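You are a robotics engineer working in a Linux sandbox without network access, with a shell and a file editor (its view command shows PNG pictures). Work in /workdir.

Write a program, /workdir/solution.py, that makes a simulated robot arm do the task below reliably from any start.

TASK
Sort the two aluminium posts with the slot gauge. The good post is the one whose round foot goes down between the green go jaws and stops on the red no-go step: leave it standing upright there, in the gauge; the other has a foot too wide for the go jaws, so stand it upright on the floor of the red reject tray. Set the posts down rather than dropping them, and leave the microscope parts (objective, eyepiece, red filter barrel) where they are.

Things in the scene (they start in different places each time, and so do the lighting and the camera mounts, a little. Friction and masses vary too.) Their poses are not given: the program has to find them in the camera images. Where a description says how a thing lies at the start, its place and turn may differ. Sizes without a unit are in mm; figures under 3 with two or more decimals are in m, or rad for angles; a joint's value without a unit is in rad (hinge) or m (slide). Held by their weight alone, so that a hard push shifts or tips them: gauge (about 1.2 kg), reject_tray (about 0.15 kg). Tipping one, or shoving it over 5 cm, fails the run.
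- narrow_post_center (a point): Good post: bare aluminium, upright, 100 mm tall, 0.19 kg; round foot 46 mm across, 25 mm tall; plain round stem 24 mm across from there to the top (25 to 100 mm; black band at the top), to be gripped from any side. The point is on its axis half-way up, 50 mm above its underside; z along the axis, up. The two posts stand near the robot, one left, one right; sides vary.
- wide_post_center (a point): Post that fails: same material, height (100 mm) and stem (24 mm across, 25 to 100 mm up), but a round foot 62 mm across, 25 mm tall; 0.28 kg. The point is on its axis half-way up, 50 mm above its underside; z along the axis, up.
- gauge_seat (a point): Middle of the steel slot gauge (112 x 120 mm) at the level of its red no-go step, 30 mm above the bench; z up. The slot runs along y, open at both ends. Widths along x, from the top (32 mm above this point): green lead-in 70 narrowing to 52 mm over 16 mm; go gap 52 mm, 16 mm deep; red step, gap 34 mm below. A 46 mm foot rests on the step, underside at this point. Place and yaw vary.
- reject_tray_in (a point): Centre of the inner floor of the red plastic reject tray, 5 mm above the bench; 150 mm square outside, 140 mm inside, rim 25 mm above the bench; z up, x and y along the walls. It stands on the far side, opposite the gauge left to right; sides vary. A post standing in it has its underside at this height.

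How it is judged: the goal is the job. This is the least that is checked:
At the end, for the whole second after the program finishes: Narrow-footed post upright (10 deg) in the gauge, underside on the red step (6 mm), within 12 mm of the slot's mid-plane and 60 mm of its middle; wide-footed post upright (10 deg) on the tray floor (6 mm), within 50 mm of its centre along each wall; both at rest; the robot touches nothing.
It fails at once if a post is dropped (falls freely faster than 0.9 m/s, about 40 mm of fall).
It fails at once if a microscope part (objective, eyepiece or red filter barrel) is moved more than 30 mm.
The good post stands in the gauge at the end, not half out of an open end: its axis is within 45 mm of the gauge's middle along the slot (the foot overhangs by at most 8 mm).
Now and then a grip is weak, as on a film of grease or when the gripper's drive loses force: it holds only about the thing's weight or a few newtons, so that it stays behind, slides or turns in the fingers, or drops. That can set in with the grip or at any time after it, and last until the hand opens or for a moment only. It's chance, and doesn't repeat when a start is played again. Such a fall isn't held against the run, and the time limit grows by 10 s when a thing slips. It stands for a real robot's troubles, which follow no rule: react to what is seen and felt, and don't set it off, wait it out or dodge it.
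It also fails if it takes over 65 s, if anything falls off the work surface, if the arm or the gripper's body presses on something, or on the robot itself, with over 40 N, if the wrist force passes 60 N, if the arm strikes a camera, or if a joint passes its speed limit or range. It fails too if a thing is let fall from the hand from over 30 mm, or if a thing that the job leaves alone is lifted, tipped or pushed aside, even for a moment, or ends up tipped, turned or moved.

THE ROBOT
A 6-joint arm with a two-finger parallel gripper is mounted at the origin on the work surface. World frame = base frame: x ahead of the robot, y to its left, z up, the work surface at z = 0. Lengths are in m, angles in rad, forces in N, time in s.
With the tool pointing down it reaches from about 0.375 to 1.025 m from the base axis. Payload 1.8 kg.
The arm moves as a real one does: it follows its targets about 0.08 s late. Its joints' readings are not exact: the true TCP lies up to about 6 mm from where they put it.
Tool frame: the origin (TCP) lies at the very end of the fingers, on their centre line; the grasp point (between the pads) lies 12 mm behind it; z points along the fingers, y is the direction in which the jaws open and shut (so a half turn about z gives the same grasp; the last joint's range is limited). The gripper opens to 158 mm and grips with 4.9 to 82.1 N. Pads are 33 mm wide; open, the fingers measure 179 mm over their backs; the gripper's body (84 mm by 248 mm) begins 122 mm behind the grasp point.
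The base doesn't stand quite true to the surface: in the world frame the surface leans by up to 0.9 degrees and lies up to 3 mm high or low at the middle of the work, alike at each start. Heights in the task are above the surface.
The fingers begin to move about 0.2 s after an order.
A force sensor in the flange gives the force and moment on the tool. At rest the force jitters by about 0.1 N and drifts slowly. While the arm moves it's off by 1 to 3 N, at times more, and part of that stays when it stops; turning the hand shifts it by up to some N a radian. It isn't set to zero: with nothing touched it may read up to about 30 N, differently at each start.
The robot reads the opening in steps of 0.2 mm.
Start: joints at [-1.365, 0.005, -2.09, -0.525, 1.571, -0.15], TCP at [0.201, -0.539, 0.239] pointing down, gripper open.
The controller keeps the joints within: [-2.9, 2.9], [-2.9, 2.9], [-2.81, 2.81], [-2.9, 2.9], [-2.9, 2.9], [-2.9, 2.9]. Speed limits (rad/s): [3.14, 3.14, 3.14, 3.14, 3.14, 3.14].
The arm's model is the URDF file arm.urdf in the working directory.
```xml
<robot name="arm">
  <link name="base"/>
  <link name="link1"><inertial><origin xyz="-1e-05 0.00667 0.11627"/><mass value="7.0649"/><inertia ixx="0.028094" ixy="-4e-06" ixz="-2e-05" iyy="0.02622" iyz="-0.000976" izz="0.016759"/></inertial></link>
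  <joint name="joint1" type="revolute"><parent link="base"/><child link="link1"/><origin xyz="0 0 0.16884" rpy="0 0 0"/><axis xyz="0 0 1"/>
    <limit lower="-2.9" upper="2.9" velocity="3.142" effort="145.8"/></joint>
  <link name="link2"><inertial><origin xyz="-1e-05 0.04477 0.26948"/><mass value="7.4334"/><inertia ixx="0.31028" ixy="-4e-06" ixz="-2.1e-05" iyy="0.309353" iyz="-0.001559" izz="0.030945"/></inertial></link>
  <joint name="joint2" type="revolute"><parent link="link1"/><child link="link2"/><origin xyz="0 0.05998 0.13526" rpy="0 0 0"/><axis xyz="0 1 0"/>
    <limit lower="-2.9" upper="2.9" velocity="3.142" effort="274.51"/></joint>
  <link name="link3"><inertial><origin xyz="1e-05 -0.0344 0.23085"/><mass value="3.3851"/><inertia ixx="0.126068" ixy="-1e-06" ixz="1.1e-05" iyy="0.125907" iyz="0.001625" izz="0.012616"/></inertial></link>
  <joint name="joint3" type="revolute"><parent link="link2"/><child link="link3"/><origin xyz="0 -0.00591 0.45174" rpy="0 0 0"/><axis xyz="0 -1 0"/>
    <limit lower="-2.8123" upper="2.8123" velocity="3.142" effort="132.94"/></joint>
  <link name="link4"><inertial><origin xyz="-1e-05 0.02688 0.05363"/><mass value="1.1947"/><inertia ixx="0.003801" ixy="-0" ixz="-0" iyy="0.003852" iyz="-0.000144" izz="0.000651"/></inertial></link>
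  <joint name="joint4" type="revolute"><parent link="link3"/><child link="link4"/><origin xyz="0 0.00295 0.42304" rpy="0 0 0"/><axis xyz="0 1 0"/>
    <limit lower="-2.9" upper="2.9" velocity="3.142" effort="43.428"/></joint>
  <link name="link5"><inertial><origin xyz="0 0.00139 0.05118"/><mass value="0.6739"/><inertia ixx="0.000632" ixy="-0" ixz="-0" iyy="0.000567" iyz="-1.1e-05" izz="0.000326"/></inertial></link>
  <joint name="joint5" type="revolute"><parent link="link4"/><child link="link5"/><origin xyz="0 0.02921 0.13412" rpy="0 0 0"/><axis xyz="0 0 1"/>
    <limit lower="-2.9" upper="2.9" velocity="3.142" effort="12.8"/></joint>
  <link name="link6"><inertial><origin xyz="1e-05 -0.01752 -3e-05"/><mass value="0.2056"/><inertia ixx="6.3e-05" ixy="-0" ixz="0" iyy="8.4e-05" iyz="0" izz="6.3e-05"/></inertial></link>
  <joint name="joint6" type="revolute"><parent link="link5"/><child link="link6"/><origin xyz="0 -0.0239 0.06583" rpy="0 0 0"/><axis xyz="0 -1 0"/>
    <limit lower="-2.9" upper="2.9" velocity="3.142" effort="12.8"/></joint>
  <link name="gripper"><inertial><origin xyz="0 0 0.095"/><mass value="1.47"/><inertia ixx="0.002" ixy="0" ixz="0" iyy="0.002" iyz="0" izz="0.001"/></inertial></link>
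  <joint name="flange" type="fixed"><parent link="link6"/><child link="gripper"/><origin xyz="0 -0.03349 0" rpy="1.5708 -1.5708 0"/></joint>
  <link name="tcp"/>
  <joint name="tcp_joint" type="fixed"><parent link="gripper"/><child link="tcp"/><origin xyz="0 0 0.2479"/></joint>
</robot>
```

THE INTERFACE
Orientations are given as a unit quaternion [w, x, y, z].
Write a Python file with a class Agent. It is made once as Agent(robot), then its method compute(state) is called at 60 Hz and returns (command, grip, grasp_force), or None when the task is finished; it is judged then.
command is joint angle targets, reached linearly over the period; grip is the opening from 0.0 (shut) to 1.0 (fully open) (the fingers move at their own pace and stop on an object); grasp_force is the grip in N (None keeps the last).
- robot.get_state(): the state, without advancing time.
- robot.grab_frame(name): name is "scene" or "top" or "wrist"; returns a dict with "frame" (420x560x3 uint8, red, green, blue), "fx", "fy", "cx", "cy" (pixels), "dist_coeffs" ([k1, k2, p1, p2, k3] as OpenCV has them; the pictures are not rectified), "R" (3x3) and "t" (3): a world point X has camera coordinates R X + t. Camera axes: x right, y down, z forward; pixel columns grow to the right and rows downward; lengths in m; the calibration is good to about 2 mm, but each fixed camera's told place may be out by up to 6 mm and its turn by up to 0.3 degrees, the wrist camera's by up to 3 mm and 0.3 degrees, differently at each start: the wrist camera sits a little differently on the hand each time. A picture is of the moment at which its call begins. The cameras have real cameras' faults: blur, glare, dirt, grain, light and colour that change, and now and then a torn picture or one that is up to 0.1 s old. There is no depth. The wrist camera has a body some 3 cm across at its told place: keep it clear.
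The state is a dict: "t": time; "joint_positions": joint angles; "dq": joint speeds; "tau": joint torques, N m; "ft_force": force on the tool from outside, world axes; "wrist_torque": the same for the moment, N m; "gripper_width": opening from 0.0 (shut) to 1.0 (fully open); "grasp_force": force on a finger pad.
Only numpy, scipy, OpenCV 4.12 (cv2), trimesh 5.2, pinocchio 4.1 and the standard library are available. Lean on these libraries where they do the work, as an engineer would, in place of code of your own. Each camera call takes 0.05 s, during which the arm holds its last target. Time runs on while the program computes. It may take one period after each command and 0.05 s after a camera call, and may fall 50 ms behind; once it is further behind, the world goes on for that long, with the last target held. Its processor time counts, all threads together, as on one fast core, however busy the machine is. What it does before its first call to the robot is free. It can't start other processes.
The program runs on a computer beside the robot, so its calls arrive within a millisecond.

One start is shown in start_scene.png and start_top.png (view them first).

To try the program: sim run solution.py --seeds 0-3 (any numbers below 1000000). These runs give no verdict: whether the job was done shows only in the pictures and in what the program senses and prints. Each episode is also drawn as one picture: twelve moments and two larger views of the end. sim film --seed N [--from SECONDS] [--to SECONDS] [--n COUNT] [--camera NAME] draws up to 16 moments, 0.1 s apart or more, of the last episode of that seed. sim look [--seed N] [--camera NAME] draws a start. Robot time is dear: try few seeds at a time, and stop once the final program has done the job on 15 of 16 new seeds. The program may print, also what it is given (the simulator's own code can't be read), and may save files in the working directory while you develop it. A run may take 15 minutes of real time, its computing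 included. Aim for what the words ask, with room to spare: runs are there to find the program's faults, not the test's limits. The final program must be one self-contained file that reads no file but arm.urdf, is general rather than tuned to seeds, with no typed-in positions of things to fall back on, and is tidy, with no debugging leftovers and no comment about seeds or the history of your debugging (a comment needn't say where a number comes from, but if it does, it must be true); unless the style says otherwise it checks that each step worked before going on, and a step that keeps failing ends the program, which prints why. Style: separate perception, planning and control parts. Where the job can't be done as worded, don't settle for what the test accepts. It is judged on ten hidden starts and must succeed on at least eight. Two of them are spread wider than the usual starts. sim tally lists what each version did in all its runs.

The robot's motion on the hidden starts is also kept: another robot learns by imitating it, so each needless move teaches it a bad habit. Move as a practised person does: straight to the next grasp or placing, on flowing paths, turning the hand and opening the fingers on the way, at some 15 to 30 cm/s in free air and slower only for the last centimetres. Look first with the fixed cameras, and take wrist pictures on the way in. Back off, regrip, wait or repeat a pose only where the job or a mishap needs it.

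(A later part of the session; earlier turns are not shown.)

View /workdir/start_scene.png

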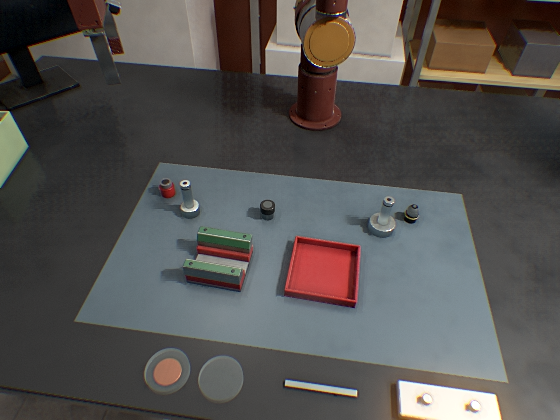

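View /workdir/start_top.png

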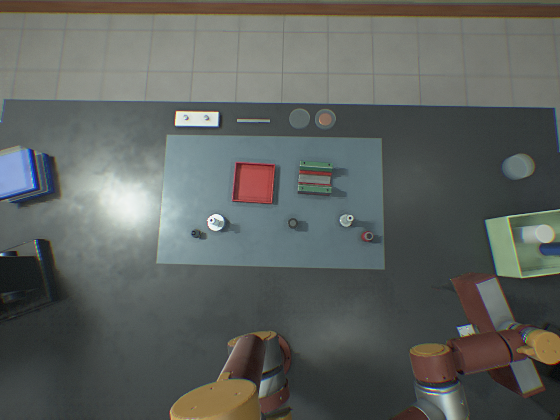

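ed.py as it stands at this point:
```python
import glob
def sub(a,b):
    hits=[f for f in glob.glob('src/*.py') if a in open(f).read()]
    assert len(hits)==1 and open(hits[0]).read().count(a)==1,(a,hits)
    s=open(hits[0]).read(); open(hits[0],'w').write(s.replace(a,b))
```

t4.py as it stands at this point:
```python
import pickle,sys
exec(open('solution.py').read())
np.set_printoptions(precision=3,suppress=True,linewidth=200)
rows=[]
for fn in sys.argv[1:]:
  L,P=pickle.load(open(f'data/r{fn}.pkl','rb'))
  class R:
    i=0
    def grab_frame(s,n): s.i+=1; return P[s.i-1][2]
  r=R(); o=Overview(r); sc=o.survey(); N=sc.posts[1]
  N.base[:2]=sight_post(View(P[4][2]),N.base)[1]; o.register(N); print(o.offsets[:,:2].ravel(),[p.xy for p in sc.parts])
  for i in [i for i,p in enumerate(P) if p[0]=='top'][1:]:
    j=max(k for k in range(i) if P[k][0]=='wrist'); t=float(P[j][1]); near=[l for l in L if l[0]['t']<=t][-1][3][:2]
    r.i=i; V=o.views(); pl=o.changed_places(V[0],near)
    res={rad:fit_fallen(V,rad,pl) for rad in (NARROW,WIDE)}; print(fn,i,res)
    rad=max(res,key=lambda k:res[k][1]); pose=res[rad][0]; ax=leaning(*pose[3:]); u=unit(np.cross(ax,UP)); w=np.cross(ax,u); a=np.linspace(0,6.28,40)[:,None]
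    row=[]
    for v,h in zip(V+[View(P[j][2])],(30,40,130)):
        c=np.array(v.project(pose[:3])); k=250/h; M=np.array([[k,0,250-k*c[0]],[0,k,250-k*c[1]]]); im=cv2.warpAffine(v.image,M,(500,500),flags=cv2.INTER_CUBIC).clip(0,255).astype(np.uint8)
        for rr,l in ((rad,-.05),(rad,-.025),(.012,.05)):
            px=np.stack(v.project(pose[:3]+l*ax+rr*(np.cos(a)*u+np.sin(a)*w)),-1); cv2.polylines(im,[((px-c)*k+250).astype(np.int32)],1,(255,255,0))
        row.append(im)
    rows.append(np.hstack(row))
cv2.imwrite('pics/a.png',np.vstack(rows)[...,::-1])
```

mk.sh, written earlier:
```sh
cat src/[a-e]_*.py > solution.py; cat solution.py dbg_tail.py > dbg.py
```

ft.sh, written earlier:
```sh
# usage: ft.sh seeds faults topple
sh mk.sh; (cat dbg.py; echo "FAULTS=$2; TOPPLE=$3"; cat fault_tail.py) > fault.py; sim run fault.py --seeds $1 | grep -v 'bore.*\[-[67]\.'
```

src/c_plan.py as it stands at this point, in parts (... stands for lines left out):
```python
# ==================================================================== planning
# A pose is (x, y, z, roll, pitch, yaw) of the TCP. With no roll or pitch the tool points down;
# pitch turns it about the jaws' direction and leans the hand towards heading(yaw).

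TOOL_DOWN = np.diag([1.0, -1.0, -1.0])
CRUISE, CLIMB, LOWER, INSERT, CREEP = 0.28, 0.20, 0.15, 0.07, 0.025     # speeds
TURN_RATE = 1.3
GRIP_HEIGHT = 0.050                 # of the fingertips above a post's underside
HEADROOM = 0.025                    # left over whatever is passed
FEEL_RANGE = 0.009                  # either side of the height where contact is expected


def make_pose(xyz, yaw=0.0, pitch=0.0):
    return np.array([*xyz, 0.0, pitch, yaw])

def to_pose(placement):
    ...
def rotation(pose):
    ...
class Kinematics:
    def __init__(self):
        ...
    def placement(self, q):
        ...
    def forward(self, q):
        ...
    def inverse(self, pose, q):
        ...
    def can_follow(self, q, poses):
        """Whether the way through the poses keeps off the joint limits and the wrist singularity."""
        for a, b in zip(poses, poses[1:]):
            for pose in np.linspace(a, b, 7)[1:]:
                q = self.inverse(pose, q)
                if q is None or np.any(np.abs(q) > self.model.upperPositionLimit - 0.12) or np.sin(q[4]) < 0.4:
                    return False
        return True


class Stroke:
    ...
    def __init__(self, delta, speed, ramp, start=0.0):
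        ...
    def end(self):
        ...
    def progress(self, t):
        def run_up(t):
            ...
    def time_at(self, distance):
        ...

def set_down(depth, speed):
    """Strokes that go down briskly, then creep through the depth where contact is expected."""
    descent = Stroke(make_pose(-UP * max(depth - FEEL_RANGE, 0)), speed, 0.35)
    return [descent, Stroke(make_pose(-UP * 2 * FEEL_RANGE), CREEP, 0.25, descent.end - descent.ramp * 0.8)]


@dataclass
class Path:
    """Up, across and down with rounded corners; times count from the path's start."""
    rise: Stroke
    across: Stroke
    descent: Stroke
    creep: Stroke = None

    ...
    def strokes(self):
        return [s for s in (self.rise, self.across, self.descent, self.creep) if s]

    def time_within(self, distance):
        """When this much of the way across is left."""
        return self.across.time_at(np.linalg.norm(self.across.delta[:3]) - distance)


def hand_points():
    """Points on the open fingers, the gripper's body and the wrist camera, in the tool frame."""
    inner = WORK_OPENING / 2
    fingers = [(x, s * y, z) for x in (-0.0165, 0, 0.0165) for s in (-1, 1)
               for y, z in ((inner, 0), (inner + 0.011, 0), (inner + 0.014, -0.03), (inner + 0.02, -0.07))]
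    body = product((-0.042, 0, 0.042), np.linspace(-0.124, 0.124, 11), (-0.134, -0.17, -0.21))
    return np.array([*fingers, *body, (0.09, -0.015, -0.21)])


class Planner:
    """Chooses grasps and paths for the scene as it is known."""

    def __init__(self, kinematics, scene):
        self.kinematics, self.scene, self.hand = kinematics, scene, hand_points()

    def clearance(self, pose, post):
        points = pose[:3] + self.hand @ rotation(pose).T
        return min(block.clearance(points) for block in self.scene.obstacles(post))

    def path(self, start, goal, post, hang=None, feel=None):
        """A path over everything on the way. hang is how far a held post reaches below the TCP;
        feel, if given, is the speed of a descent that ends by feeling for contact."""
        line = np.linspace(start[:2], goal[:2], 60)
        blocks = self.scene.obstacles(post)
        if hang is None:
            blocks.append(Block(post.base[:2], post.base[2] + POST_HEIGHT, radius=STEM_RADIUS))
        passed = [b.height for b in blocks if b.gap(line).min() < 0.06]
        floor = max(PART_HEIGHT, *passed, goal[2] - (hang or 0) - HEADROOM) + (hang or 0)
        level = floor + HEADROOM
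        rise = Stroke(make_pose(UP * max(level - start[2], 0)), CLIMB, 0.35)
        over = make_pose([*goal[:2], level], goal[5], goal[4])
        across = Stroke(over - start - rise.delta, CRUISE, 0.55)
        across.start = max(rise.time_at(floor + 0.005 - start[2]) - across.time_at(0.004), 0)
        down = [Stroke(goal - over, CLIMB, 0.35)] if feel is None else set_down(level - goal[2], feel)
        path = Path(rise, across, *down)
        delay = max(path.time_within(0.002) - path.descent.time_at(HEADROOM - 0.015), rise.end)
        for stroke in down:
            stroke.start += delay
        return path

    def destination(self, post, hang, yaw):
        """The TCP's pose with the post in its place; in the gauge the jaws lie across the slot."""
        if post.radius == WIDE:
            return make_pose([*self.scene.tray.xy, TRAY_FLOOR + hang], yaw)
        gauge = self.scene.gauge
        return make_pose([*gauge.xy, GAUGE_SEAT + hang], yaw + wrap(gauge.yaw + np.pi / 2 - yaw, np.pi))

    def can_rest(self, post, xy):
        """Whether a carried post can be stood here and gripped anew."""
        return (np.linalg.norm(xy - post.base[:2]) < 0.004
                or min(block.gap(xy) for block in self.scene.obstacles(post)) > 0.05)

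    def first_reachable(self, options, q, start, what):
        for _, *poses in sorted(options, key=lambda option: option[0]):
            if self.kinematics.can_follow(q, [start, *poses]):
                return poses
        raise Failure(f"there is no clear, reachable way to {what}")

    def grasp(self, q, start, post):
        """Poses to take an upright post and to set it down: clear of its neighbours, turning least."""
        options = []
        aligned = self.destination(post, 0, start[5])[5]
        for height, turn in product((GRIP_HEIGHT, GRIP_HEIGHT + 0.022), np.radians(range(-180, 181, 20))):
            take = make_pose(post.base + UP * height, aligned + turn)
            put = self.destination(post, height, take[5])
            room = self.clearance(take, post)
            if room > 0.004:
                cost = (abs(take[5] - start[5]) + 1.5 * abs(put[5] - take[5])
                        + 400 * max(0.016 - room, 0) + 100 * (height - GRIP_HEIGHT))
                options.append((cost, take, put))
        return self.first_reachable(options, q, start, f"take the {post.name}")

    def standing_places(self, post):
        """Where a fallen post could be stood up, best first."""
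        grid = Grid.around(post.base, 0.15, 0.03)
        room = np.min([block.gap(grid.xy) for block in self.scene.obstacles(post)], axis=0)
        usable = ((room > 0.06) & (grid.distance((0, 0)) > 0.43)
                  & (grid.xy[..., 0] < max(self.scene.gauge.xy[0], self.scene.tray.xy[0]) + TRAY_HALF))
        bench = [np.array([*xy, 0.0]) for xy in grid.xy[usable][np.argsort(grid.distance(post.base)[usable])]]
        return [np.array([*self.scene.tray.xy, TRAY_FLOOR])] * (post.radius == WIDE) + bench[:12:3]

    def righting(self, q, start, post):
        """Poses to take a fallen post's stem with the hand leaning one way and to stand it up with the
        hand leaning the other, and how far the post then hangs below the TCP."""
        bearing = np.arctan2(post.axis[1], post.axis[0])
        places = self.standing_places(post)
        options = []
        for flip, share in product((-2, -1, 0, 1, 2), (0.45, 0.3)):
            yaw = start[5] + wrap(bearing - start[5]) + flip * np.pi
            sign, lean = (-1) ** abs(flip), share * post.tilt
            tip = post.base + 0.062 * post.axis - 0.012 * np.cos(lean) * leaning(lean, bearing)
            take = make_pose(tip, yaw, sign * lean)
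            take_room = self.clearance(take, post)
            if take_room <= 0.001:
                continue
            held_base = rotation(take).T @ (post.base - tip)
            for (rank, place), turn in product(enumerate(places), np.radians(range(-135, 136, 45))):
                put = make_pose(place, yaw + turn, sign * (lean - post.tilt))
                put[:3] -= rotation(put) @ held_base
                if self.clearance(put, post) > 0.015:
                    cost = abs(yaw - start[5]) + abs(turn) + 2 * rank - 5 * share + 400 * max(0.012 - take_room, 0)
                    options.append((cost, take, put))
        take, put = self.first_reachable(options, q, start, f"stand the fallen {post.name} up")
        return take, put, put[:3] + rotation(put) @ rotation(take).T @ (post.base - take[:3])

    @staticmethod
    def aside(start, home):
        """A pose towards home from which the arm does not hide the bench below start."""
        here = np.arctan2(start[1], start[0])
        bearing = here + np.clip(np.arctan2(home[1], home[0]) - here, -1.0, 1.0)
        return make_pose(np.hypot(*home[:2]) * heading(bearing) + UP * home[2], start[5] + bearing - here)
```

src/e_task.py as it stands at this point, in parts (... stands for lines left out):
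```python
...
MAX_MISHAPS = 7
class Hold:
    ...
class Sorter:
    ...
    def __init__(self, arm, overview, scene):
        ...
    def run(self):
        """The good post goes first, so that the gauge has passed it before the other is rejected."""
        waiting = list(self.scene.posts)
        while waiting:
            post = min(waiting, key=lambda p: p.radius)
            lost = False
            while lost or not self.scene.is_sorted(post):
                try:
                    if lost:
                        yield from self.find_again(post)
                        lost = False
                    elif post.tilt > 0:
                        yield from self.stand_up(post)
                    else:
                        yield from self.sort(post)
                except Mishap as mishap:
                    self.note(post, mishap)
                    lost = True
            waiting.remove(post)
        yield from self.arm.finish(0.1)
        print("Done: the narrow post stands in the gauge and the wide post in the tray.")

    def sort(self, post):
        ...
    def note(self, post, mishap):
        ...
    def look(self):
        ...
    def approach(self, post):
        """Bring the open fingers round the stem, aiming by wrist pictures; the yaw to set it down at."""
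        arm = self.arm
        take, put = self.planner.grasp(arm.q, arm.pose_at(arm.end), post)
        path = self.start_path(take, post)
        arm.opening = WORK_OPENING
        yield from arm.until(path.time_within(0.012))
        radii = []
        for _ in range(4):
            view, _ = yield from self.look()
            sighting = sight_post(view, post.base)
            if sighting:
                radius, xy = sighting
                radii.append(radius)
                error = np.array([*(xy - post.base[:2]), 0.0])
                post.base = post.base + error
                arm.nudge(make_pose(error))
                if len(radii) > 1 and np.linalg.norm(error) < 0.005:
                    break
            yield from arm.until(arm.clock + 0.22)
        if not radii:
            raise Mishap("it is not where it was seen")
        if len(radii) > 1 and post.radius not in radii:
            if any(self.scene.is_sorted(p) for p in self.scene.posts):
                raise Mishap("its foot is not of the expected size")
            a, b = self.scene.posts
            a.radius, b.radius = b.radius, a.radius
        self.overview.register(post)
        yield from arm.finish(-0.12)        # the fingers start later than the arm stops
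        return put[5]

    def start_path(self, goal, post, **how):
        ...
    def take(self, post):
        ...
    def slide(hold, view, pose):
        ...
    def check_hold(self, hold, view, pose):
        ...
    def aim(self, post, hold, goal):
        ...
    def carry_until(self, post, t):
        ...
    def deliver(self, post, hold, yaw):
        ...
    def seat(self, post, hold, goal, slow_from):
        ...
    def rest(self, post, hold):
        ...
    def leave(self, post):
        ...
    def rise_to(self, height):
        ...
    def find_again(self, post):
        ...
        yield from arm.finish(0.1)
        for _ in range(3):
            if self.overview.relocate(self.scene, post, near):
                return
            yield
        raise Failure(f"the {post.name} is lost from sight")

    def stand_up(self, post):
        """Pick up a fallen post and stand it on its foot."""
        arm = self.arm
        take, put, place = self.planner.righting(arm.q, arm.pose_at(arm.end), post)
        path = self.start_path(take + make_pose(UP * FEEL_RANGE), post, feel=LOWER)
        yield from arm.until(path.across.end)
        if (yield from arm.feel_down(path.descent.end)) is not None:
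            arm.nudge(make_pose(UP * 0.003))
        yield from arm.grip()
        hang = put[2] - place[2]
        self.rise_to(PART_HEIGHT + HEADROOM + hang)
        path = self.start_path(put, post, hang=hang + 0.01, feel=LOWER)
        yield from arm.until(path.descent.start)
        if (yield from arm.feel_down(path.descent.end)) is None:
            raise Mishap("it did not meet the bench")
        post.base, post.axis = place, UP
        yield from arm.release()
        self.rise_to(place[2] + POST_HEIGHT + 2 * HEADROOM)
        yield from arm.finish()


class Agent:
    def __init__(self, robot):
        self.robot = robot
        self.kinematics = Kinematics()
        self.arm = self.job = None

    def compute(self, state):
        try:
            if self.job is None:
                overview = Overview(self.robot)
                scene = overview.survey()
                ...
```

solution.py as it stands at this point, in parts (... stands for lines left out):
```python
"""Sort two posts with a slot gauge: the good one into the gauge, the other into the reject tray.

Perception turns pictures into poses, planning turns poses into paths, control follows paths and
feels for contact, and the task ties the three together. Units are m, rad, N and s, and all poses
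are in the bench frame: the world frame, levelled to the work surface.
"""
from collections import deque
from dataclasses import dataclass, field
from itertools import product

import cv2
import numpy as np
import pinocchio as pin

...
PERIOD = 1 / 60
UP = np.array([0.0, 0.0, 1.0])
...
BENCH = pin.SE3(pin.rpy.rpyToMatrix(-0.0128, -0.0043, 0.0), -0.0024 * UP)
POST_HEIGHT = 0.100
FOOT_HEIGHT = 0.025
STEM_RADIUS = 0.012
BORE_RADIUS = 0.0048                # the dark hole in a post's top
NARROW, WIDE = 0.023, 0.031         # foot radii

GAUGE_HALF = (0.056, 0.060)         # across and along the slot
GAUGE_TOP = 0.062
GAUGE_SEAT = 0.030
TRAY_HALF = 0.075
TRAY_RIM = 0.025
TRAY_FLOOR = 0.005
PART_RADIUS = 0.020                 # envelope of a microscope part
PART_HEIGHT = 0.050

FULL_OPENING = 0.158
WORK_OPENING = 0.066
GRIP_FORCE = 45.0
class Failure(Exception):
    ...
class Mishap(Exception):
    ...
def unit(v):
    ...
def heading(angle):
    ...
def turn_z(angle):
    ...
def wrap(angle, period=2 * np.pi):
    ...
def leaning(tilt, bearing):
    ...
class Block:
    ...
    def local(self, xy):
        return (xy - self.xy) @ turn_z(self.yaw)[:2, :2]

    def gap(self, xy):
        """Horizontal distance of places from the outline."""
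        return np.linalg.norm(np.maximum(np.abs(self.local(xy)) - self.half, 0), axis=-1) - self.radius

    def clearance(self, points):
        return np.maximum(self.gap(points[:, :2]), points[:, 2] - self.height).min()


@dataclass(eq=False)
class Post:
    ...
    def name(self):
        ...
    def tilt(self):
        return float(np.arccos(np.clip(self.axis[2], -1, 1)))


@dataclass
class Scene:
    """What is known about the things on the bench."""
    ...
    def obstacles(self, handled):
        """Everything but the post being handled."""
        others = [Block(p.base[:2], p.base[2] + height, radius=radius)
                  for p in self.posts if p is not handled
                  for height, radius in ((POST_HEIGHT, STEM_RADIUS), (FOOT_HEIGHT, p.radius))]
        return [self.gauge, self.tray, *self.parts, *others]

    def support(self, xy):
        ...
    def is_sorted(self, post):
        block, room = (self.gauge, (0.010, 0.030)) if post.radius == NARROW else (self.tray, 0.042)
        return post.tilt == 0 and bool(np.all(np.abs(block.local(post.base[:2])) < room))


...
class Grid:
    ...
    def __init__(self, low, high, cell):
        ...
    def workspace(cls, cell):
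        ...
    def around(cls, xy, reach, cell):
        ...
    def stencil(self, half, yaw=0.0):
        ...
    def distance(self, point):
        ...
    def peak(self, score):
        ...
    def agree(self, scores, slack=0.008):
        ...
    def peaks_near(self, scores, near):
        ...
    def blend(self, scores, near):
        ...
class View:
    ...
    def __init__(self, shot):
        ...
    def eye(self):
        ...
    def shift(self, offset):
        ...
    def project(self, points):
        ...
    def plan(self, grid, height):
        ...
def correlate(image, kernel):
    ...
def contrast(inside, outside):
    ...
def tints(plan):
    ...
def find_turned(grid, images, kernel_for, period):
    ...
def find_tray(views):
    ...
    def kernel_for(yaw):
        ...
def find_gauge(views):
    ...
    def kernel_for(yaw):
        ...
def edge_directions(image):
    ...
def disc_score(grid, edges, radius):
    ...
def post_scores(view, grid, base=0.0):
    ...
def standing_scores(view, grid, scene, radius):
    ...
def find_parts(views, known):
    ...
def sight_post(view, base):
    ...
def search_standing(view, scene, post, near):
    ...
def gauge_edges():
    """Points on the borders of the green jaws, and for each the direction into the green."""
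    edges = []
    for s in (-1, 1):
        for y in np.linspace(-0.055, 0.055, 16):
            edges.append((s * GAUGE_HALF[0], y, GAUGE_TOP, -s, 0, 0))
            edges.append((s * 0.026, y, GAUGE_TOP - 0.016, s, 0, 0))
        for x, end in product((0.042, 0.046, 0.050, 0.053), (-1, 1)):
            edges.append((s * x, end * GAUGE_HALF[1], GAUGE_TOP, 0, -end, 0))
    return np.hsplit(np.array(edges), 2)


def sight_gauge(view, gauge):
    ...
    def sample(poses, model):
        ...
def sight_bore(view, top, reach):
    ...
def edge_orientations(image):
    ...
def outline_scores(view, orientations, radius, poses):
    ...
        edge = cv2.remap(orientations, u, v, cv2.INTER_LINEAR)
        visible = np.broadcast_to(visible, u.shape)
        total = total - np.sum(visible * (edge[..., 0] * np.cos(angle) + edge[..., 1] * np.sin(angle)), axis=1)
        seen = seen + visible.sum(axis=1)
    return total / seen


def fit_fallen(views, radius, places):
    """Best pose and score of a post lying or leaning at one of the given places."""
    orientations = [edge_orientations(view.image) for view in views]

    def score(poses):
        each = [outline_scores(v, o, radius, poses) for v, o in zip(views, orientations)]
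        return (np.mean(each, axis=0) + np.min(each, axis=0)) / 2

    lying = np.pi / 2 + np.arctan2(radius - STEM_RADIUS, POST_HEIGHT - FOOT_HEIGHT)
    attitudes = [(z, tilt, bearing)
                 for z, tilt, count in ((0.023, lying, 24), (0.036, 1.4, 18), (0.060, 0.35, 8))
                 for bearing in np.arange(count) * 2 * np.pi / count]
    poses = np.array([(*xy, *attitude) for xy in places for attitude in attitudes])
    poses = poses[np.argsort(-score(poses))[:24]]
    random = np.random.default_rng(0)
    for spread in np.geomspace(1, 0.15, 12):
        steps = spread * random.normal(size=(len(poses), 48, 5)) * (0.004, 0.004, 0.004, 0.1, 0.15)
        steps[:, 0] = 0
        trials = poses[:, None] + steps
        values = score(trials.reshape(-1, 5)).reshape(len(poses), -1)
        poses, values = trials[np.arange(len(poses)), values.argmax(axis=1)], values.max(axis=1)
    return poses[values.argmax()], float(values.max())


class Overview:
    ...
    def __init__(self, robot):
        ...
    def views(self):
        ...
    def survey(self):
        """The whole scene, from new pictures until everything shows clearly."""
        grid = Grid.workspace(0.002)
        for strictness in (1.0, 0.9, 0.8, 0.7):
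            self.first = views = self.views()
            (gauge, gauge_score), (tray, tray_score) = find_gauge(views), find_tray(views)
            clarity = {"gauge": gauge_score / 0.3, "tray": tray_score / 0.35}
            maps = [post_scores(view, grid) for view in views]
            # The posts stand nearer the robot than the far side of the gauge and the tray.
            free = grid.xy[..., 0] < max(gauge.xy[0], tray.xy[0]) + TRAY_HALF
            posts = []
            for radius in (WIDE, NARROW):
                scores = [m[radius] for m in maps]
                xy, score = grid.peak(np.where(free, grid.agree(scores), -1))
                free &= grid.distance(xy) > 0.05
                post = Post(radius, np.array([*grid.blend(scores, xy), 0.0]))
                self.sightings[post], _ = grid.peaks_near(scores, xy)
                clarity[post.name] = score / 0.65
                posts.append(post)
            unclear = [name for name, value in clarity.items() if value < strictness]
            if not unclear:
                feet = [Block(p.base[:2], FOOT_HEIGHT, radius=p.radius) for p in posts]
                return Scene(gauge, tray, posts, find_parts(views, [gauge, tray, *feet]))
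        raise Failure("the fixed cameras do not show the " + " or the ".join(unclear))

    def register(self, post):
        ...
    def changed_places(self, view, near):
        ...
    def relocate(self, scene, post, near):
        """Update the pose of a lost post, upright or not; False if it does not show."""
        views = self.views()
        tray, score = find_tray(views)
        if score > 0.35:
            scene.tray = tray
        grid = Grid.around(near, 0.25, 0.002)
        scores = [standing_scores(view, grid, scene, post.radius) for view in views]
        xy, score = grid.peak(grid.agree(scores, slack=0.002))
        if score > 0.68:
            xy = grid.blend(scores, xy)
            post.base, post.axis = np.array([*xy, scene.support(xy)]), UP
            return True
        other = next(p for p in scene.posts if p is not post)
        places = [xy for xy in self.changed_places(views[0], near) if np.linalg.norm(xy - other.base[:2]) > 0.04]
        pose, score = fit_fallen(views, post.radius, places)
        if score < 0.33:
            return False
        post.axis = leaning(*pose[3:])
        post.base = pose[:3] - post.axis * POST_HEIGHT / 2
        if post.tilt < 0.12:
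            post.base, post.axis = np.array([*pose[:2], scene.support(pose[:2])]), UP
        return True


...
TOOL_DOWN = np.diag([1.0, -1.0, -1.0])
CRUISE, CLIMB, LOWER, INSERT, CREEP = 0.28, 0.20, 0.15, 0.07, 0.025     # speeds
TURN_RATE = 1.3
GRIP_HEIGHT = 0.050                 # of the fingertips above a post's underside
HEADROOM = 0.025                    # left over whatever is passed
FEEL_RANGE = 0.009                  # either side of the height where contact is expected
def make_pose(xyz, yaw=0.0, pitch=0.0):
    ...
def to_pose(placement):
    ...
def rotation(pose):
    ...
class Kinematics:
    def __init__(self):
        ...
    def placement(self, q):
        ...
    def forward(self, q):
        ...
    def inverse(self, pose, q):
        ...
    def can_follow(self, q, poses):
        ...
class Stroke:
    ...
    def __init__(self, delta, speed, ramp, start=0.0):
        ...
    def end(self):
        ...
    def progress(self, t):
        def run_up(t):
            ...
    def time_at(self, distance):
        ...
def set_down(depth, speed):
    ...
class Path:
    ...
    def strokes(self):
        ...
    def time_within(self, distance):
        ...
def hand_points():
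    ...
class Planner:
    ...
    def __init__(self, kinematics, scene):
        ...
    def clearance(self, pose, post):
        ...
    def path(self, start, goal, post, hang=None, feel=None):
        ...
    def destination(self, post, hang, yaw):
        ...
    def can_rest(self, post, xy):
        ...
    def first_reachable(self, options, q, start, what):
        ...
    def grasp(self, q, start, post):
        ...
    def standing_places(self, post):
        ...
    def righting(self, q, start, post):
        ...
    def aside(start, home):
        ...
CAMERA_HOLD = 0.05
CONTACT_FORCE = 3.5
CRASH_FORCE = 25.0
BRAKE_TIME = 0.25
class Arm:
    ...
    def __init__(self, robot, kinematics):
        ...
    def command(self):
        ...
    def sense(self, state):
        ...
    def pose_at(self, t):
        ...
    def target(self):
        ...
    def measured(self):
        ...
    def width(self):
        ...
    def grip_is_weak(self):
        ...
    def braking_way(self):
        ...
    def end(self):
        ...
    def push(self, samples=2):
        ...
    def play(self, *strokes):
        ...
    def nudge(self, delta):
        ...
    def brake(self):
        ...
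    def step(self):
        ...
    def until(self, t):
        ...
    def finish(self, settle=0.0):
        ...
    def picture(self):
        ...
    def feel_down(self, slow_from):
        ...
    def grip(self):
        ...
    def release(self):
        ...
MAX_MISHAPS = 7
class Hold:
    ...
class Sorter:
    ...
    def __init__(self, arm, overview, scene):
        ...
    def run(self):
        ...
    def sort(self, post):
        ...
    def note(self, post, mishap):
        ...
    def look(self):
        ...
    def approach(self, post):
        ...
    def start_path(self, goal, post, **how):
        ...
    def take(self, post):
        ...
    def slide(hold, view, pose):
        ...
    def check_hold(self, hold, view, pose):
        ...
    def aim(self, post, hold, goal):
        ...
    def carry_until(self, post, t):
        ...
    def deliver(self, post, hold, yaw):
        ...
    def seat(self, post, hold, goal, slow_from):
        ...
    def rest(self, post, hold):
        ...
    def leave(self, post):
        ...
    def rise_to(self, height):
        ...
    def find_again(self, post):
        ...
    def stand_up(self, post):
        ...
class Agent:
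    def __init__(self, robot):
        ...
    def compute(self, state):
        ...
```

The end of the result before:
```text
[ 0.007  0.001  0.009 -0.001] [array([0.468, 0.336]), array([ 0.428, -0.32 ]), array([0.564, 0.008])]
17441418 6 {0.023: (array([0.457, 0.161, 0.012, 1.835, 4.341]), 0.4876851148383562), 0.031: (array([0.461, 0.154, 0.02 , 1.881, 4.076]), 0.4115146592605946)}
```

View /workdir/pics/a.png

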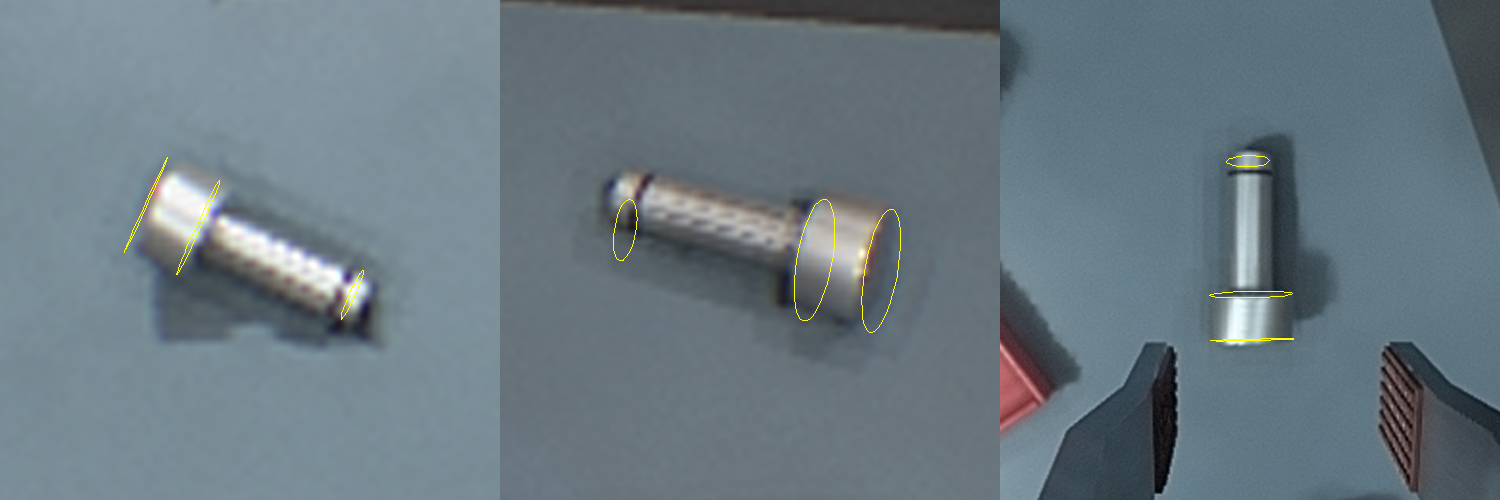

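```bash
cd /workdir; python - <<'E'
from ed import sub
sub('''def fit_fallen(''','''def lying_tilt(radius):
    """Tilt of a post that lies on its foot's rim and the tip of its stem."""
    return np.pi / 2 + np.arctan2(radius - STEM_RADIUS, POST_HEIGHT - FOOT_HEIGHT)


def settle(poses, radius):
    """Make poses physical: nearly flat ones lie flat, and none reaches into the bench."""
    z, tilt = poses[..., 2], poses[..., 3]
    tilt[(np.abs(tilt - lying_tilt(radius)) < 0.15) & (z < 0.03)] = lying_tilt(radius)
    for level, r in ((0, radius), (FOOT_HEIGHT, radius), (POST_HEIGHT, STEM_RADIUS)):
        np.maximum(z, (POST_HEIGHT / 2 - level) * np.cos(tilt) + r * np.abs(np.sin(tilt)), out=z)
    return poses


def fit_fallen(''')
sub('''    lying = np.pi / 2 + np.arctan2(radius - STEM_RADIUS, POST_HEIGHT - FOOT_HEIGHT)
''','')
sub("((0.023, lying, 24)","((0.021, lying_tilt(radius), 24)")
sub("trials = poses[:, None] + steps","trials = settle(poses[:, None] + steps, radius)")
E
sh mk.sh; python t4.py 17441418; cat > t5.py <<'E'
import pickle,time
exec(open('solution.py').read())
np.set_printoptions(precision=2,suppress=True,linewidth=200)
L,P=pickle.load(open(f'data/r17441418.pkl','rb'))
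class R:
    i=0
    def grab_frame(s,n): s.i+=1; return P[s.i-1][2]
sc=Overview(R()).survey(); N=sc.posts[1]; k=Kinematics(); pl=Planner(k,sc); q,start=L[-1][1],L[-1][2]; print(q,start)
for pitch in (-0.9,-0.6,0,0.6,0.9):
  for x in (0.45,0.6,0.7):
    qq=q
    for p in np.linspace(start,make_pose([x,0,0.04],0,pitch),30):
        if qq is not None: qq=k.inverse(p,qq)
    print(pitch,x,qq)
for xy in ((0.456,0.161),(0.42,0),(0.55,-0.25),(0.66,0.13),(0.65,0.32)):
  o=[]
  for b in range(0,360,30):
    N.axis=leaning(lying_tilt(NARROW),np.radians(b)); N.base=np.array([*xy,0.02])-0.05*N.axis; t=time.time()
    try: r=pl.righting(q,start,N); o.append('%+d/%+d'%tuple(np.degrees([r[0][4],r[1][5]-r[0][5]])))
    except Failure: o.append('--')
  print(xy,o,len(pl.standing_places(N)),'%.2fs'%(time.time()-t))
E
python t5.py
```

```text
[ 0.007  0.001  0.009 -0.001] [array([0.468, 0.336]), array([ 0.428, -0.32 ]), array([0.564, 0.008])]
17441418 6 {0.023: (array([0.453, 0.157, 0.021, 1.716, 4.421]), 0.46677092713096957), 0.031: (array([0.466, 0.15 , 0.024, 1.819, 4.079]), 0.3946373185446096)}
[-0.76 -0.   -2.13 -0.57  1.56  2.2 ] [ 0.47 -0.33  0.23  0.    0.   -2.96]
-0.9 0.45 [-0.41  1.7  -2.6  -3.59  1.88 -0.27]
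-0.9 0.6 [-0.23  1.26 -2.39 -2.97  1.75 -0.16]
-0.9 0.7 [-0.18  1.15 -2.19 -2.67  1.71 -0.12]
-0.6 0.45 [-0.3   1.27 -2.79 -3.07  1.73 -0.26]
-0.6 0.6 [-0.19  0.88 -2.49 -2.4   1.67 -0.17]
-0.6 0.7 [-0.16  0.85 -2.26 -2.14  1.65 -0.14]
0 0.45 [-0.18  0.23 -2.58 -1.25  1.56 -0.18]
0 0.6 [-0.14  0.43 -2.21 -1.07  1.56 -0.14]
0 0.7 [-0.12  0.57 -1.94 -0.94  1.56 -0.12]
0.6 0.45 [-0.13  0.39 -2.04 -0.26  1.49 -0.1 ]
0.6 0.6 [-0.11  0.64 -1.6  -0.08  1.5  -0.08]
0.6 0.7 [-0.09  0.82 -1.26  0.08  1.51 -0.07]
0.9 0.45 [-0.12  0.59 -1.74  0.13  1.47 -0.07]
0.9 0.6 [-0.1   0.86 -1.24  0.37  1.49 -0.05]
0.9 0.7 [-0.09  1.1  -0.76  0.6   1.49 -0.05]
(0.456, 0.161) ['+44/-90', '+44/+90', '-44/+45', '-44/+0', '-44/+0', '-44/+0', '--', '--', '--', '+44/+0', '+44/+0', '+44/+0'] 4 0.05s
(0.42, 0) ['+44/-135', '+44/+45', '-44/+90', '-44/+0', '--', '--', '--', '--', '--', '+44/+0', '+29/-45', '+44/-90'] 4 0.06s
(0.55, -0.25) ['-29/+45', '-44/+0', '-44/+0', '-44/+0', '-44/+0', '-29/+0', '-29/+0', '+44/+0', '+44/+0', '+44/+0', '+44/+0', '+44/-45'] 4 0.05s
(0.66, 0.13) ['--', '--', '--', '--', '--', '--', '--', '--', '--', '--', '--', '--'] 4 0.00s
(0.65, 0.32) ['+44/+0', '+44/+0', '-44/+0', '-44/+0', '-44/+0', '-44/+0', '-44/+0', '-44/-45', '+44/+45', '+44/+0', '+44/+0', '+44/+0'] 4 0.05s
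```

```bash
cd /workdir; python - <<'E'
from ed import sub
sub('''    def clearance(self, points):''','''    def sides(self, thickness, turns):
        """Walls of this thickness along the sides that the given quarter turns face."""
        return [Block(self.xy + (self.half[k % 2] - thickness / 2) * heading(self.yaw + k * np.pi / 2)[:2],
                      self.height, (thickness / 2, self.half[1 - k % 2]), self.yaw + k * np.pi / 2)
                for k in turns]

    def clearance(self, points):''')
sub('''        return [self.gauge, self.tray, *self.parts, *others]''','''        return [replace(self.gauge, height=GAUGE_SEAT), *self.gauge.sides(JAW_WIDTH, (0, 2)),
                replace(self.tray, height=TRAY_FLOOR), *self.tray.sides(TRAY_WALL, range(4)),
                *self.parts, *others]''')
sub("dataclass, field","dataclass, field, replace")
sub("GAUGE_SEAT = 0.030\n","GAUGE_SEAT = 0.030\nJAW_WIDTH = 0.030\nLEAD_IN_DEPTH = 0.016\n")
sub("TRAY_RIM = 0.025\n","TRAY_WALL = 0.005\nTRAY_RIM = 0.025\n")
sub("(s * 0.026, y, GAUGE_TOP - 0.016, s, 0, 0)","(s * (GAUGE_HALF[0] - JAW_WIDTH), y, GAUGE_TOP - LEAD_IN_DEPTH, s, 0, 0)")
sub("np.any(np.abs(q) > self.model.upperPositionLimit - 0.12)","np.any(np.abs(q) > JOINT_RANGE)")
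sub("TURN_RATE = 1.3\n","TURN_RATE = 1.3\nJOINT_RANGE = (2.8, 1.3, 2.79, 2.3, 2.8, 2.75)      # short of the limits and of a tightly folded arm\n")
sub('''    def clearance(self, pose, post):
        points = pose[:3] + self.hand @ rotation(pose).T
        return min(block.clearance(points) for block in self.scene.obstacles(post))
''','''    def clearance(self, pose, blocks):
        points = pose[:3] + self.hand @ rotation(pose).T
        return min(block.clearance(points) for block in blocks)
''')
s=open('src/c_plan.py').read(); a=s.index("    def first_reachable("); b=s.index("    @staticmethod\n    def aside")
open('src/c_plan.py','w').write(s[:a]+'''    def cheapest(self, moves, q, start):
        """The cheapest of the moves that the arm can make, or None."""
        return next((move for move in sorted(moves, key=lambda move: move.cost)
                     if self.kinematics.can_follow(q, [start, move.take, move.put])), None)

    def grasp(self, q, start, post):
        """The move for an upright post that keeps clear of its neighbours and turns the hand least."""
        blocks, moves = self.scene.obstacles(post), []
        aligned = self.destination(post, 0, start[5])[5]
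        for height, turn in product((GRIP_HEIGHT, GRIP_HEIGHT + 0.022), np.radians(range(-180, 181, 20))):
            take = make_pose(post.base + UP * height, aligned + turn)
            put = self.destination(post, height, take[5])
            room = self.clearance(take, blocks)
            if room > 0.004:
                cost = (abs(take[5] - start[5]) + 1.5 * abs(put[5] - take[5])
                        + 400 * max(0.016 - room, 0) + 100 * (height - GRIP_HEIGHT))
                moves.append(Move(take, put, cost))
        return self.cheapest(moves, q, start)

    def free_places(self, post, room):
        """A few places near a post where the bench is free this far around, nearest first."""
        grid = Grid.around(post.base, 0.24, 0.03)
        gaps = np.min([block.gap(grid.xy) for block in self.scene.obstacles(post)], axis=0)
        usable = ((gaps > room) & (grid.distance((0, 0)) > 0.45)
                  & (grid.xy[..., 0] < far_side(self.scene.gauge, self.scene.tray) - room))
        places = grid.xy[usable][np.argsort(grid.distance(post.base)[usable])]
        return [np.array([*xy, 0.0]) for xy in places[:20:5]]

    @staticmethod
    def stem_grasps(start, post, lean):
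        """Poses that take a fallen post by its stem, with the hand leaning towards the stem's top."""
        bearing = np.arctan2(post.axis[1], post.axis[0])
        tip = post.base + 0.062 * post.axis - 0.012 * np.cos(lean) * leaning(lean, bearing)
        yaw = start[5] + wrap(bearing - start[5])
        return [make_pose(tip, yaw + flip * np.pi, -lean if flip % 2 else lean) for flip in range(-2, 3)]

    def righting(self, q, start, post):
        """The move that takes a fallen post with the hand leaning one way and stands it up with the
        hand leaning the other, or None."""
        blocks, moves = self.scene.obstacles(post), []
        places = self.free_places(post, 0.06)
        if post.radius == WIDE:
            places.insert(0, np.array([*self.scene.tray.xy, TRAY_FLOOR]))
        for share in (0.45, 0.33):
            for take in self.stem_grasps(start, post, share * post.tilt):
                room = self.clearance(take, blocks)
                if room < 0.003:
                    continue
                for (rank, place), turn in product(enumerate(places), np.radians(range(-135, 136, 45))):
                    cost = abs(take[5] - start[5]) + abs(turn) + 2 * rank - 9 * share + 400 * max(0.012 - room, 0)
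                    move = Move(take, make_pose(place, take[5] + turn, take[4] * (1 - 1 / share)), cost)
                    move.put[:3] += place - move.result(post).base
                    if self.clearance(move.put, blocks) > 0.015:
                        moves.append(move)
        return self.cheapest(moves, q, start)

    def swivel(self, q, start, post):
        """The move that lays a fallen post where, and so that, it can be stood up, or None."""
        blocks, moves = self.scene.obstacles(post), []
        slope = lying_tilt(post.radius) - post.tilt
        for take, place in product(self.stem_grasps(start, post, 0.0), self.free_places(post, 0.085)):
            if self.clearance(take, blocks) <= 0:
                continue
            pitch = slope * np.sign(heading(take[5]) @ post.axis)
            for turn in np.radians(range(-150, 151, 30)):
                cost = abs(take[5] - start[5]) + abs(turn) + 10 * np.linalg.norm(place - take[:3])
                move = Move(take, make_pose(place, take[5] + turn, pitch), cost)
                laid = move.result(post)
                move.put[2] += post.radius * np.sin(laid.tilt) - laid.base[2]
                if -0.3 < laid.axis @ unit(place) < 0.4:
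                    moves.append(move)
        return self.cheapest(moves, q, start)

'''+s[b:])
sub('''def hand_points():''','''@dataclass
class Move:
    """The poses at which a post is taken and put down."""
    take: np.ndarray
    put: np.ndarray
    cost: float

    def result(self, post):
        turn = rotation(self.put) @ rotation(self.take).T
        return Post(post.radius, self.put[:3] + turn @ (post.base - self.take[:3]), turn @ post.axis)


def hand_points():''')
sub('''@dataclass
class Scene:''','''def far_side(gauge, tray):
    """The x at which the work ends: the gauge and the tray stand on its far side."""
    return max(gauge.xy[0], tray.xy[0]) + TRAY_HALF


@dataclass
class Scene:''')
sub('''            # The posts stand nearer the robot than the far side of the gauge and the tray.
            free = grid.xy[..., 0] < max(gauge.xy[0], tray.xy[0]) + TRAY_HALF
''','''            free = grid.xy[..., 0] < far_side(gauge, tray) + 0.05
''')
sub('''        return float(np.arccos(np.clip(self.axis[2], -1, 1)))
''','''        return float(np.arccos(np.clip(self.axis[2], -1, 1)))

    @property
    def upright(self):
        return self.tilt < 0.12
''')
sub("return post.tilt == 0 and","return post.upright and")
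sub("        if post.tilt < 0.12:","        if post.upright:")
sub('''                    elif post.tilt > 0:
                        yield from self.stand_up(post)
                    else:
                        yield from self.sort(post)
''','''                    elif post.upright:
                        yield from self.sort(post)
                    else:
                        yield from self.stand_up(post)
''')
sub('''        take, put = self.planner.grasp(arm.q, arm.pose_at(arm.end), post)
        path = self.start_path(take, post)
''','''        move = self.planner.grasp(arm.q, arm.pose_at(arm.end), post)
        if move is None:
            raise Failure(f"there is no clear, reachable way to take the {post.name}")
        path = self.start_path(move.take, post)
''')
sub("        return put[5]","        return move.put[5]")
s=open('src/e_task.py').read(); a=s.index("    def stand_up("); b=s.index("class Agent")
open('src/e_task.py','w').write(s[:a]+'''    def stand_up(self, post):
        """Pick up a fallen post and stand it on its foot, or else lay it so that this can be done."""
        arm = self.arm
        start = arm.pose_at(arm.end)
        move = self.planner.righting(arm.q, start, post) or self.planner.swivel(arm.q, start, post)
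        if move is None:
            raise Failure(f"there is no clear, reachable way to stand the fallen {post.name} up")
        result = move.result(post)
        path = self.start_path(move.take + make_pose(UP * FEEL_RANGE), post, feel=LOWER)
        yield from arm.until(path.across.end + 0.2)
        if (yield from arm.feel_down(path.descent.end)) is not None:
            arm.nudge(make_pose(UP * 0.003))
        yield from arm.grip()
        hang = max(move.put[2], 0.06)
        self.rise_to(GAUGE_TOP + HEADROOM + hang)
        path = self.start_path(move.put, post, hang=hang, feel=LOWER)
        yield from arm.until(path.across.end + 0.2)
        if (yield from arm.feel_down(path.descent.end)) is None:
            raise Mishap("it did not meet the bench")
        post.base, post.axis = result.base, result.axis
        yield from arm.release()
        self.rise_to(POST_HEIGHT + 2 * HEADROOM)
        if self.scene.is_sorted(post):
            yield from self.find_again(post)


'''+s[b:])
s=open('t5.py').read()
s=s.replace("for pitch in (-0.9,-0.6,0,0.6,0.9)","for pitch in ()")
a=s.index("    try:"); b=s.index("  print(xy")
s=s[:a]+'''    m=pl.righting(q,start,N)
    if m: o.append('R')
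    else:
        m=pl.swivel(q,start,N)
        if m: r=m.result(N); N.base,N.axis=r.base,r.axis; o.append('S'+('R' if pl.righting(q,start,N) else '-'))
        else: o.append('--')
'''+s[b:].replace("len(pl.standing_places(N)),","")
open('t5.py','w').write(s)
E
sh mk.sh; python t5.py; sh ft.sh 7 "[]" "{NARROW:(0.8,0),WIDE:(-1.0,0)}"
```

```text
[-0.76 -0.   -2.13 -0.57  1.56  2.2 ] [ 0.47 -0.33  0.23  0.    0.   -2.96]
(0.456, 0.161) ['R', 'R', 'R', 'R', 'R', 'R', 'SR', 'SR', 'R', 'R', 'R', 'R'] 0.08s
(0.42, 0) ['R', 'R', 'R', 'R', 'R', 'SR', 'SR', 'SR', 'R', 'R', 'R', 'R'] 0.08s
(0.55, -0.25) ['R', 'R', 'R', 'R', 'SR', 'SR', 'R', 'R', 'R', 'R', 'R', 'R'] 0.08s
(0.66, 0.13) ['SR', 'SR', 'SR', 'SR', 'SR', 'SR', 'SR', 'SR', 'SR', 'SR', 'SR', 'SR'] 0.10s
(0.65, 0.32) ['R', 'R', 'R', 'R', 'R', 'R', 'R', 'R', 'R', 'R', 'R', 'R'] 0.08s
seed 7: ran (52.37 s, 1.98 s of it while the program computed)
  peaks (forces smoothed over 0.04 s; joint_speed as a share of its limit): {'wrist_N': 10.84, 'joint_speed': 0.56}
  printed:
    3.45 sight_post #3 0.023 [9.0 1.0] [0.88, 0.34] 11ms
    3.70 sight_post #4 0.023 [-1.0 -1.0] [0.79, 0.26] 11ms
    8.45 contact [-0.8 -0.2  4.6] [459.9 186.0  52.1] trk [-4.8 -0.4 -2.9] 1.42
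    narrow post: toppled by the test
    12.03 search_standing #5 None [0.33] 78ms
    14.60 fit_fallen #7 [448.4 141.3  20.3] [ 98.3 253.2] 0.46 [] 526ms
    19.23 contact None [446.7 135.5  12.3] trk [ 0.2 -0.0  0.0] 0.70
    22.77 contact [-0.4  1.3  7.5] [461.4 182.3  58.1] trk [ 2.0 -0.6 -2.1] 0.27
    24.21 sight_post #8 0.023 [4.0 0.0] [0.83, 0.26] 7ms
    24.46 sight_post #9 0.023 [0.0 0.0] [0.82, 0.22] 7ms
    25.39 sight_bore #10 [-0.4 -2.0  0.0] [0.87] 7ms
    27.31 sight_gauge #12 [4.8 1.5] 1.4 [] 11ms
    27.61 sight_gauge #13 [-0.1  0.4] -0.4 [] 8ms
    28.32 contact [-2.4  1.1  5.6] [ 665.7 -107.6   82.5] trk [ 0.4 -1.0 -2.6] 0.31
    28.84 sight_post #14 0.023 [2.0 0.0] [0.7, 0.51] 11ms
    30.29 sight_post #15 0.031 [ 8.0 -1.0] [0.26, 0.9] 7ms
    30.54 sight_post #16 0.031 [1.0 1.0] [0.34, 0.88] 7ms
    35.59 contact [-0.9  1.3  3.8] [ 413.7 -209.1   52.7] trk [ 4.8 -1.1 -2.2] 1.40
    wide post: toppled by the test
    39.34 search_standing #17 None [0.37] 37ms
    41.46 fit_fallen #19 [ 433.9 -164.6   30.0] [101.8  70.6] 0.50 [] 407ms
    45.96 contact None [ 435.7 -159.2   21.6] trk [-0.0  0.1  0.1] 0.70
    49.42 contact [-0.3  0.5  6.8] [684.3 145.1  68.5] trk [-2.5  3.4  1.4] 0.01
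    50.89 search_standing #20 [687.0 142.7   5.0] [0.87] 71ms
    Done: the narrow post stands in the gauge and the wide post in the tray.
    data/r18240304.pkl min grip 43.6
seed 7 drawn, picture: /workdir/pics/film_32_7.png
1 run
```

View /workdir/pics/film_32_7.png

```bash
cd /workdir; sh ft.sh 5 "[]" "{NARROW:(0.8,-1.3)}";  sh ft.sh 9 "[]" "{WIDE:(0.0,0,'tray',-0.060,0)}"; sh ft.sh 1 "[]" "{NARROW:(0.0,0,'gauge',-0.06,0)}"
```

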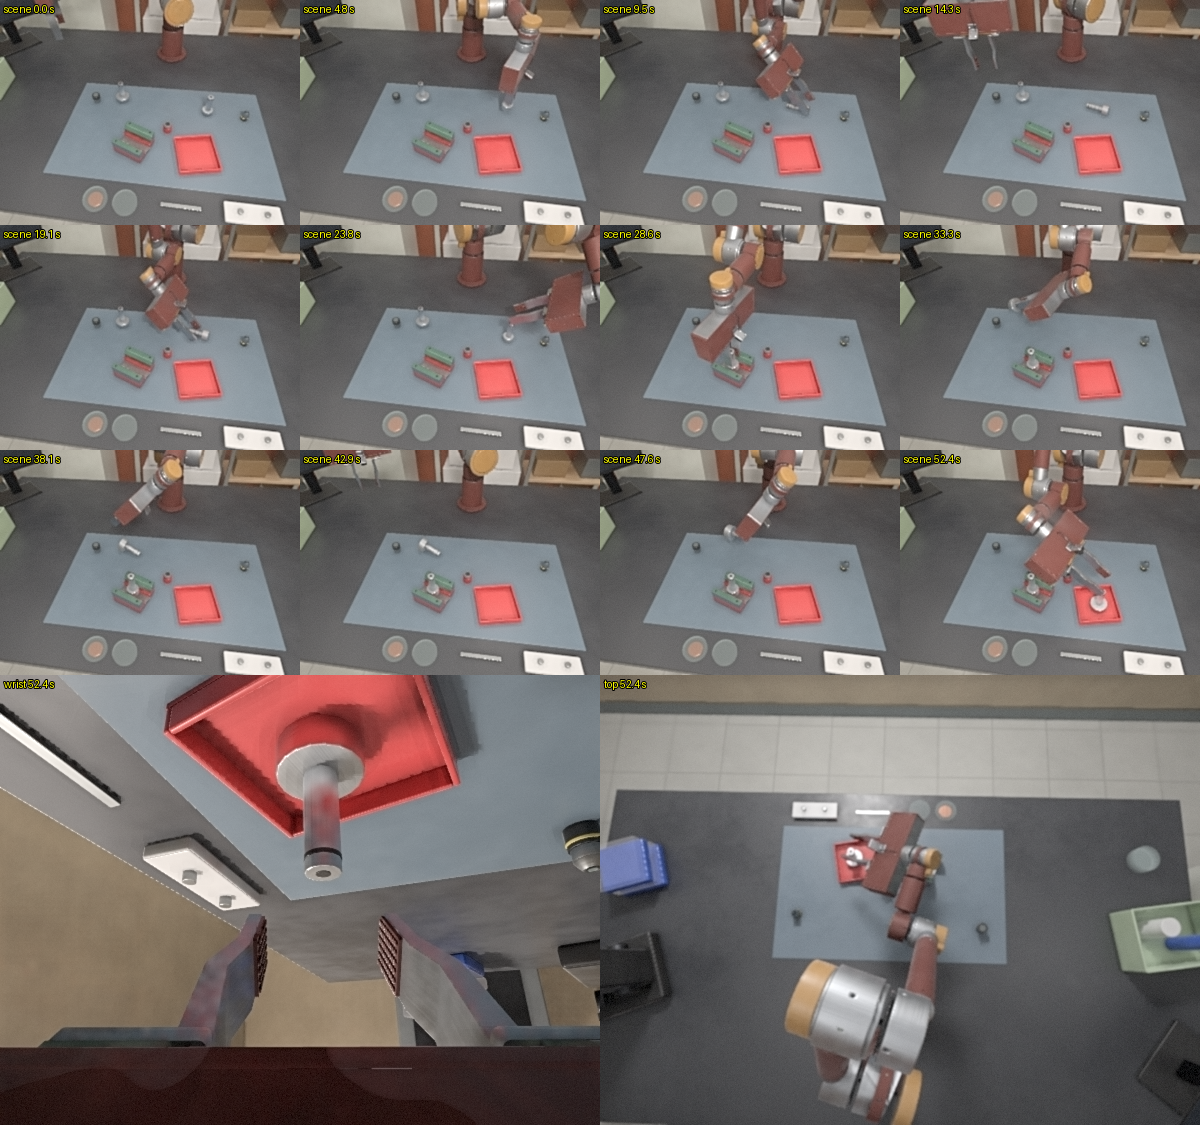

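```text
seed 5: stopped at 5.71 s: joint 4 passed its speed limit (5.71 s, 0.23 s of it while the program computed)
  peaks (forces smoothed over 0.04 s; joint_speed as a share of its limit): {'wrist_N': 15.74, 'joint_speed': 1.11}
  printed:
    3.02 sight_post #3 0.023 [ 4.0 -1.0] [0.87, 0.4] 11ms
    3.27 sight_post #4 0.023 [0.0 2.0] [0.81, 0.35] 7ms
seed 5 drawn, picture: /workdir/pics/film_33_5.png
1 run
seed 9: ran (27.7 s, 1.2 s of it while the program computed)
  peaks (forces smoothed over 0.04 s; joint_speed as a share of its limit): {'wrist_N': 8.83, 'joint_speed': 0.58}
  printed:
    2.57 sight_post #3 0.023 [ 0.0 -3.0] [0.82, 0.4] 7ms
    2.82 sight_post #4 0.023 [0.0 0.0] [0.84, 0.44] 8ms
    3.53 sight_bore #5 [-1.8 -1.0 -0.0] [0.97] 10ms
    4.72 sight_gauge #7 [ 1.5 -1.7] 0.3 [] 16ms
    5.03 sight_gauge #8 [0.2 0.4] 0.0 [] 12ms
    5.78 contact [-0.8 -0.3  3.6] [ 684.6 -113.1   81.4] trk [ 0.6 -0.4 -2.5] 0.35
    6.30 sight_post #9 0.023 [1.0 1.0] [0.73, 0.52] 10ms
    7.68 sight_post #10 0.031 [ 2.0 -2.0] [0.38, 0.82] 11ms
    7.93 sight_post #11 0.031 [0.0 0.0] [0.36, 0.84] 10ms
    12.23 contact [-2.1 -0.5  4.8] [632.8 182.2  79.6] trk [-0.6 -0.3 -3.7] 0.83
    wide post: toppled by the test
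    14.58 search_standing #12 None [0.49] 67ms
    17.43 fit_fallen #14 [652.6 183.1  62.9] [27.6 12.0] 0.51 [] 471ms
    22.20 contact None [655.3 183.7  61.8] trk [-0.3 -0.1  0.3] 0.70
    24.75 contact [-0.6  0.6  3.8] [695.6 197.6  54.7] trk [ 1.4 -1.9 -2.7] 0.36
    26.28 search_standing #15 [695.2 197.2   5.0] [0.74] 63ms
    Done: the narrow post stands in the gauge and the wide post in the tray.
    data/r18268026.pkl min grip 20.0
seed 9 drawn, picture: /workdir/pics/film_34_9.png
1 run
seed 1: stopped at 65.00 s: out of time (65.0 s, 6.47 s of it while the program computed)
  peaks (forces smoothed over 0.04 s; joint_speed as a share of its limit): {'wrist_N': 15.0, 'joint_speed': 0.32}
  printed:
    2.12 sight_post #3 0.023 [9.0 3.0] [0.83, 0.43] 7ms
    2.38 sight_post #4 0.023 [-5.0 -5.0] [0.82, 0.38] 7ms
    2.62 sight_post #5 0.023 [0.0 0.0] [0.82, 0.35] 11ms
    6.17 contact [-1.4  0.2  5.7] [ 624.8 -175.1  113.0] trk [ 1.4 -0.8 -5.5] 0.20
    narrow post: toppled by the test
    8.39 search_standing #6 None [0.34] 103ms
    11.16 fit_fallen #8 [ 541.9 -238.8   19.1] [ 98.3 218.1] 0.44 [] 547ms
    15.69 contact [-4.3  0.8  4.6] [ 537.3 -242.2   13.4] trk [-1.4  0.2 -1.1] 0.57
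    narrow post: the fingers closed to 66 mm, not on the stem
    17.02 search_standing #9 None [0.35] 91ms
    19.75 fit_fallen #11 [ 541.8 -238.4   19.1] [ 98.3 218.3] 0.45 [] 463ms
    24.15 contact [-3.4  0.3  3.6] [ 537.5 -242.2   13.5] trk [-1.3 -0.3 -1.2] 0.57
    narrow post: the fingers closed to 66 mm, not on the stem
    25.48 search_standing #12 None [0.34] 95ms
    28.22 fit_fallen #14 [ 541.9 -238.5   19.1] [ 98.3 218.3] 0.45 [] 541ms
    32.71 contact [-4.9  0.2  5.4] [ 537.7 -242.3   13.4] trk [-1.4 -0.4 -1.2] 0.59
    narrow post: the fingers closed to 66 mm, not on the stem
    34.04 search_standing #15 None [0.35] 99ms
    36.77 fit_fallen #17 [ 541.7 -238.6   19.1] [ 98.3 218.2] 0.45 [] 482ms
    41.17 contact [-2.7 -0.1  3.6] [ 537.4 -242.4   13.5] trk [-1.3 -0.3 -1.2] 0.57
    narrow post: the fingers closed to 66 mm, not on the stem
    42.50 search_standing #18 None [0.34] 94ms
    45.23 fit_fallen #20 [ 542.0 -238.6   19.1] [ 98.3 218.4] 0.45 [] 479ms
    49.63 contact [-3.4  0.3  3.9] [ 537.8 -242.5   13.5] trk [-1.3 -0.3 -1.2] 0.57
    narrow post: the fingers closed to 66 mm, not on the stem
    50.97 search_standing #21 None [0.34] 94ms
    53.69 fit_fallen #23 [ 541.7 -238.5   19.7] [ 98.3 217.6] 0.44 [] 480ms
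    58.07 contact [-4.4  0.2  4.3] [ 537.3 -242.2   13.4] trk [-1.1 -0.3 -1.0] 0.61
    narrow post: the fingers closed to 66 mm, not on the stem
    59.40 search_standing #24 None [0.35] 98ms
    62.12 fit_fallen #26 [ 541.8 -238.5   19.3] [ 98.3 218.2] 0.45 [] 477ms
seed 1 drawn, picture: /workdir/pics/film_35_1.png
1 run
```

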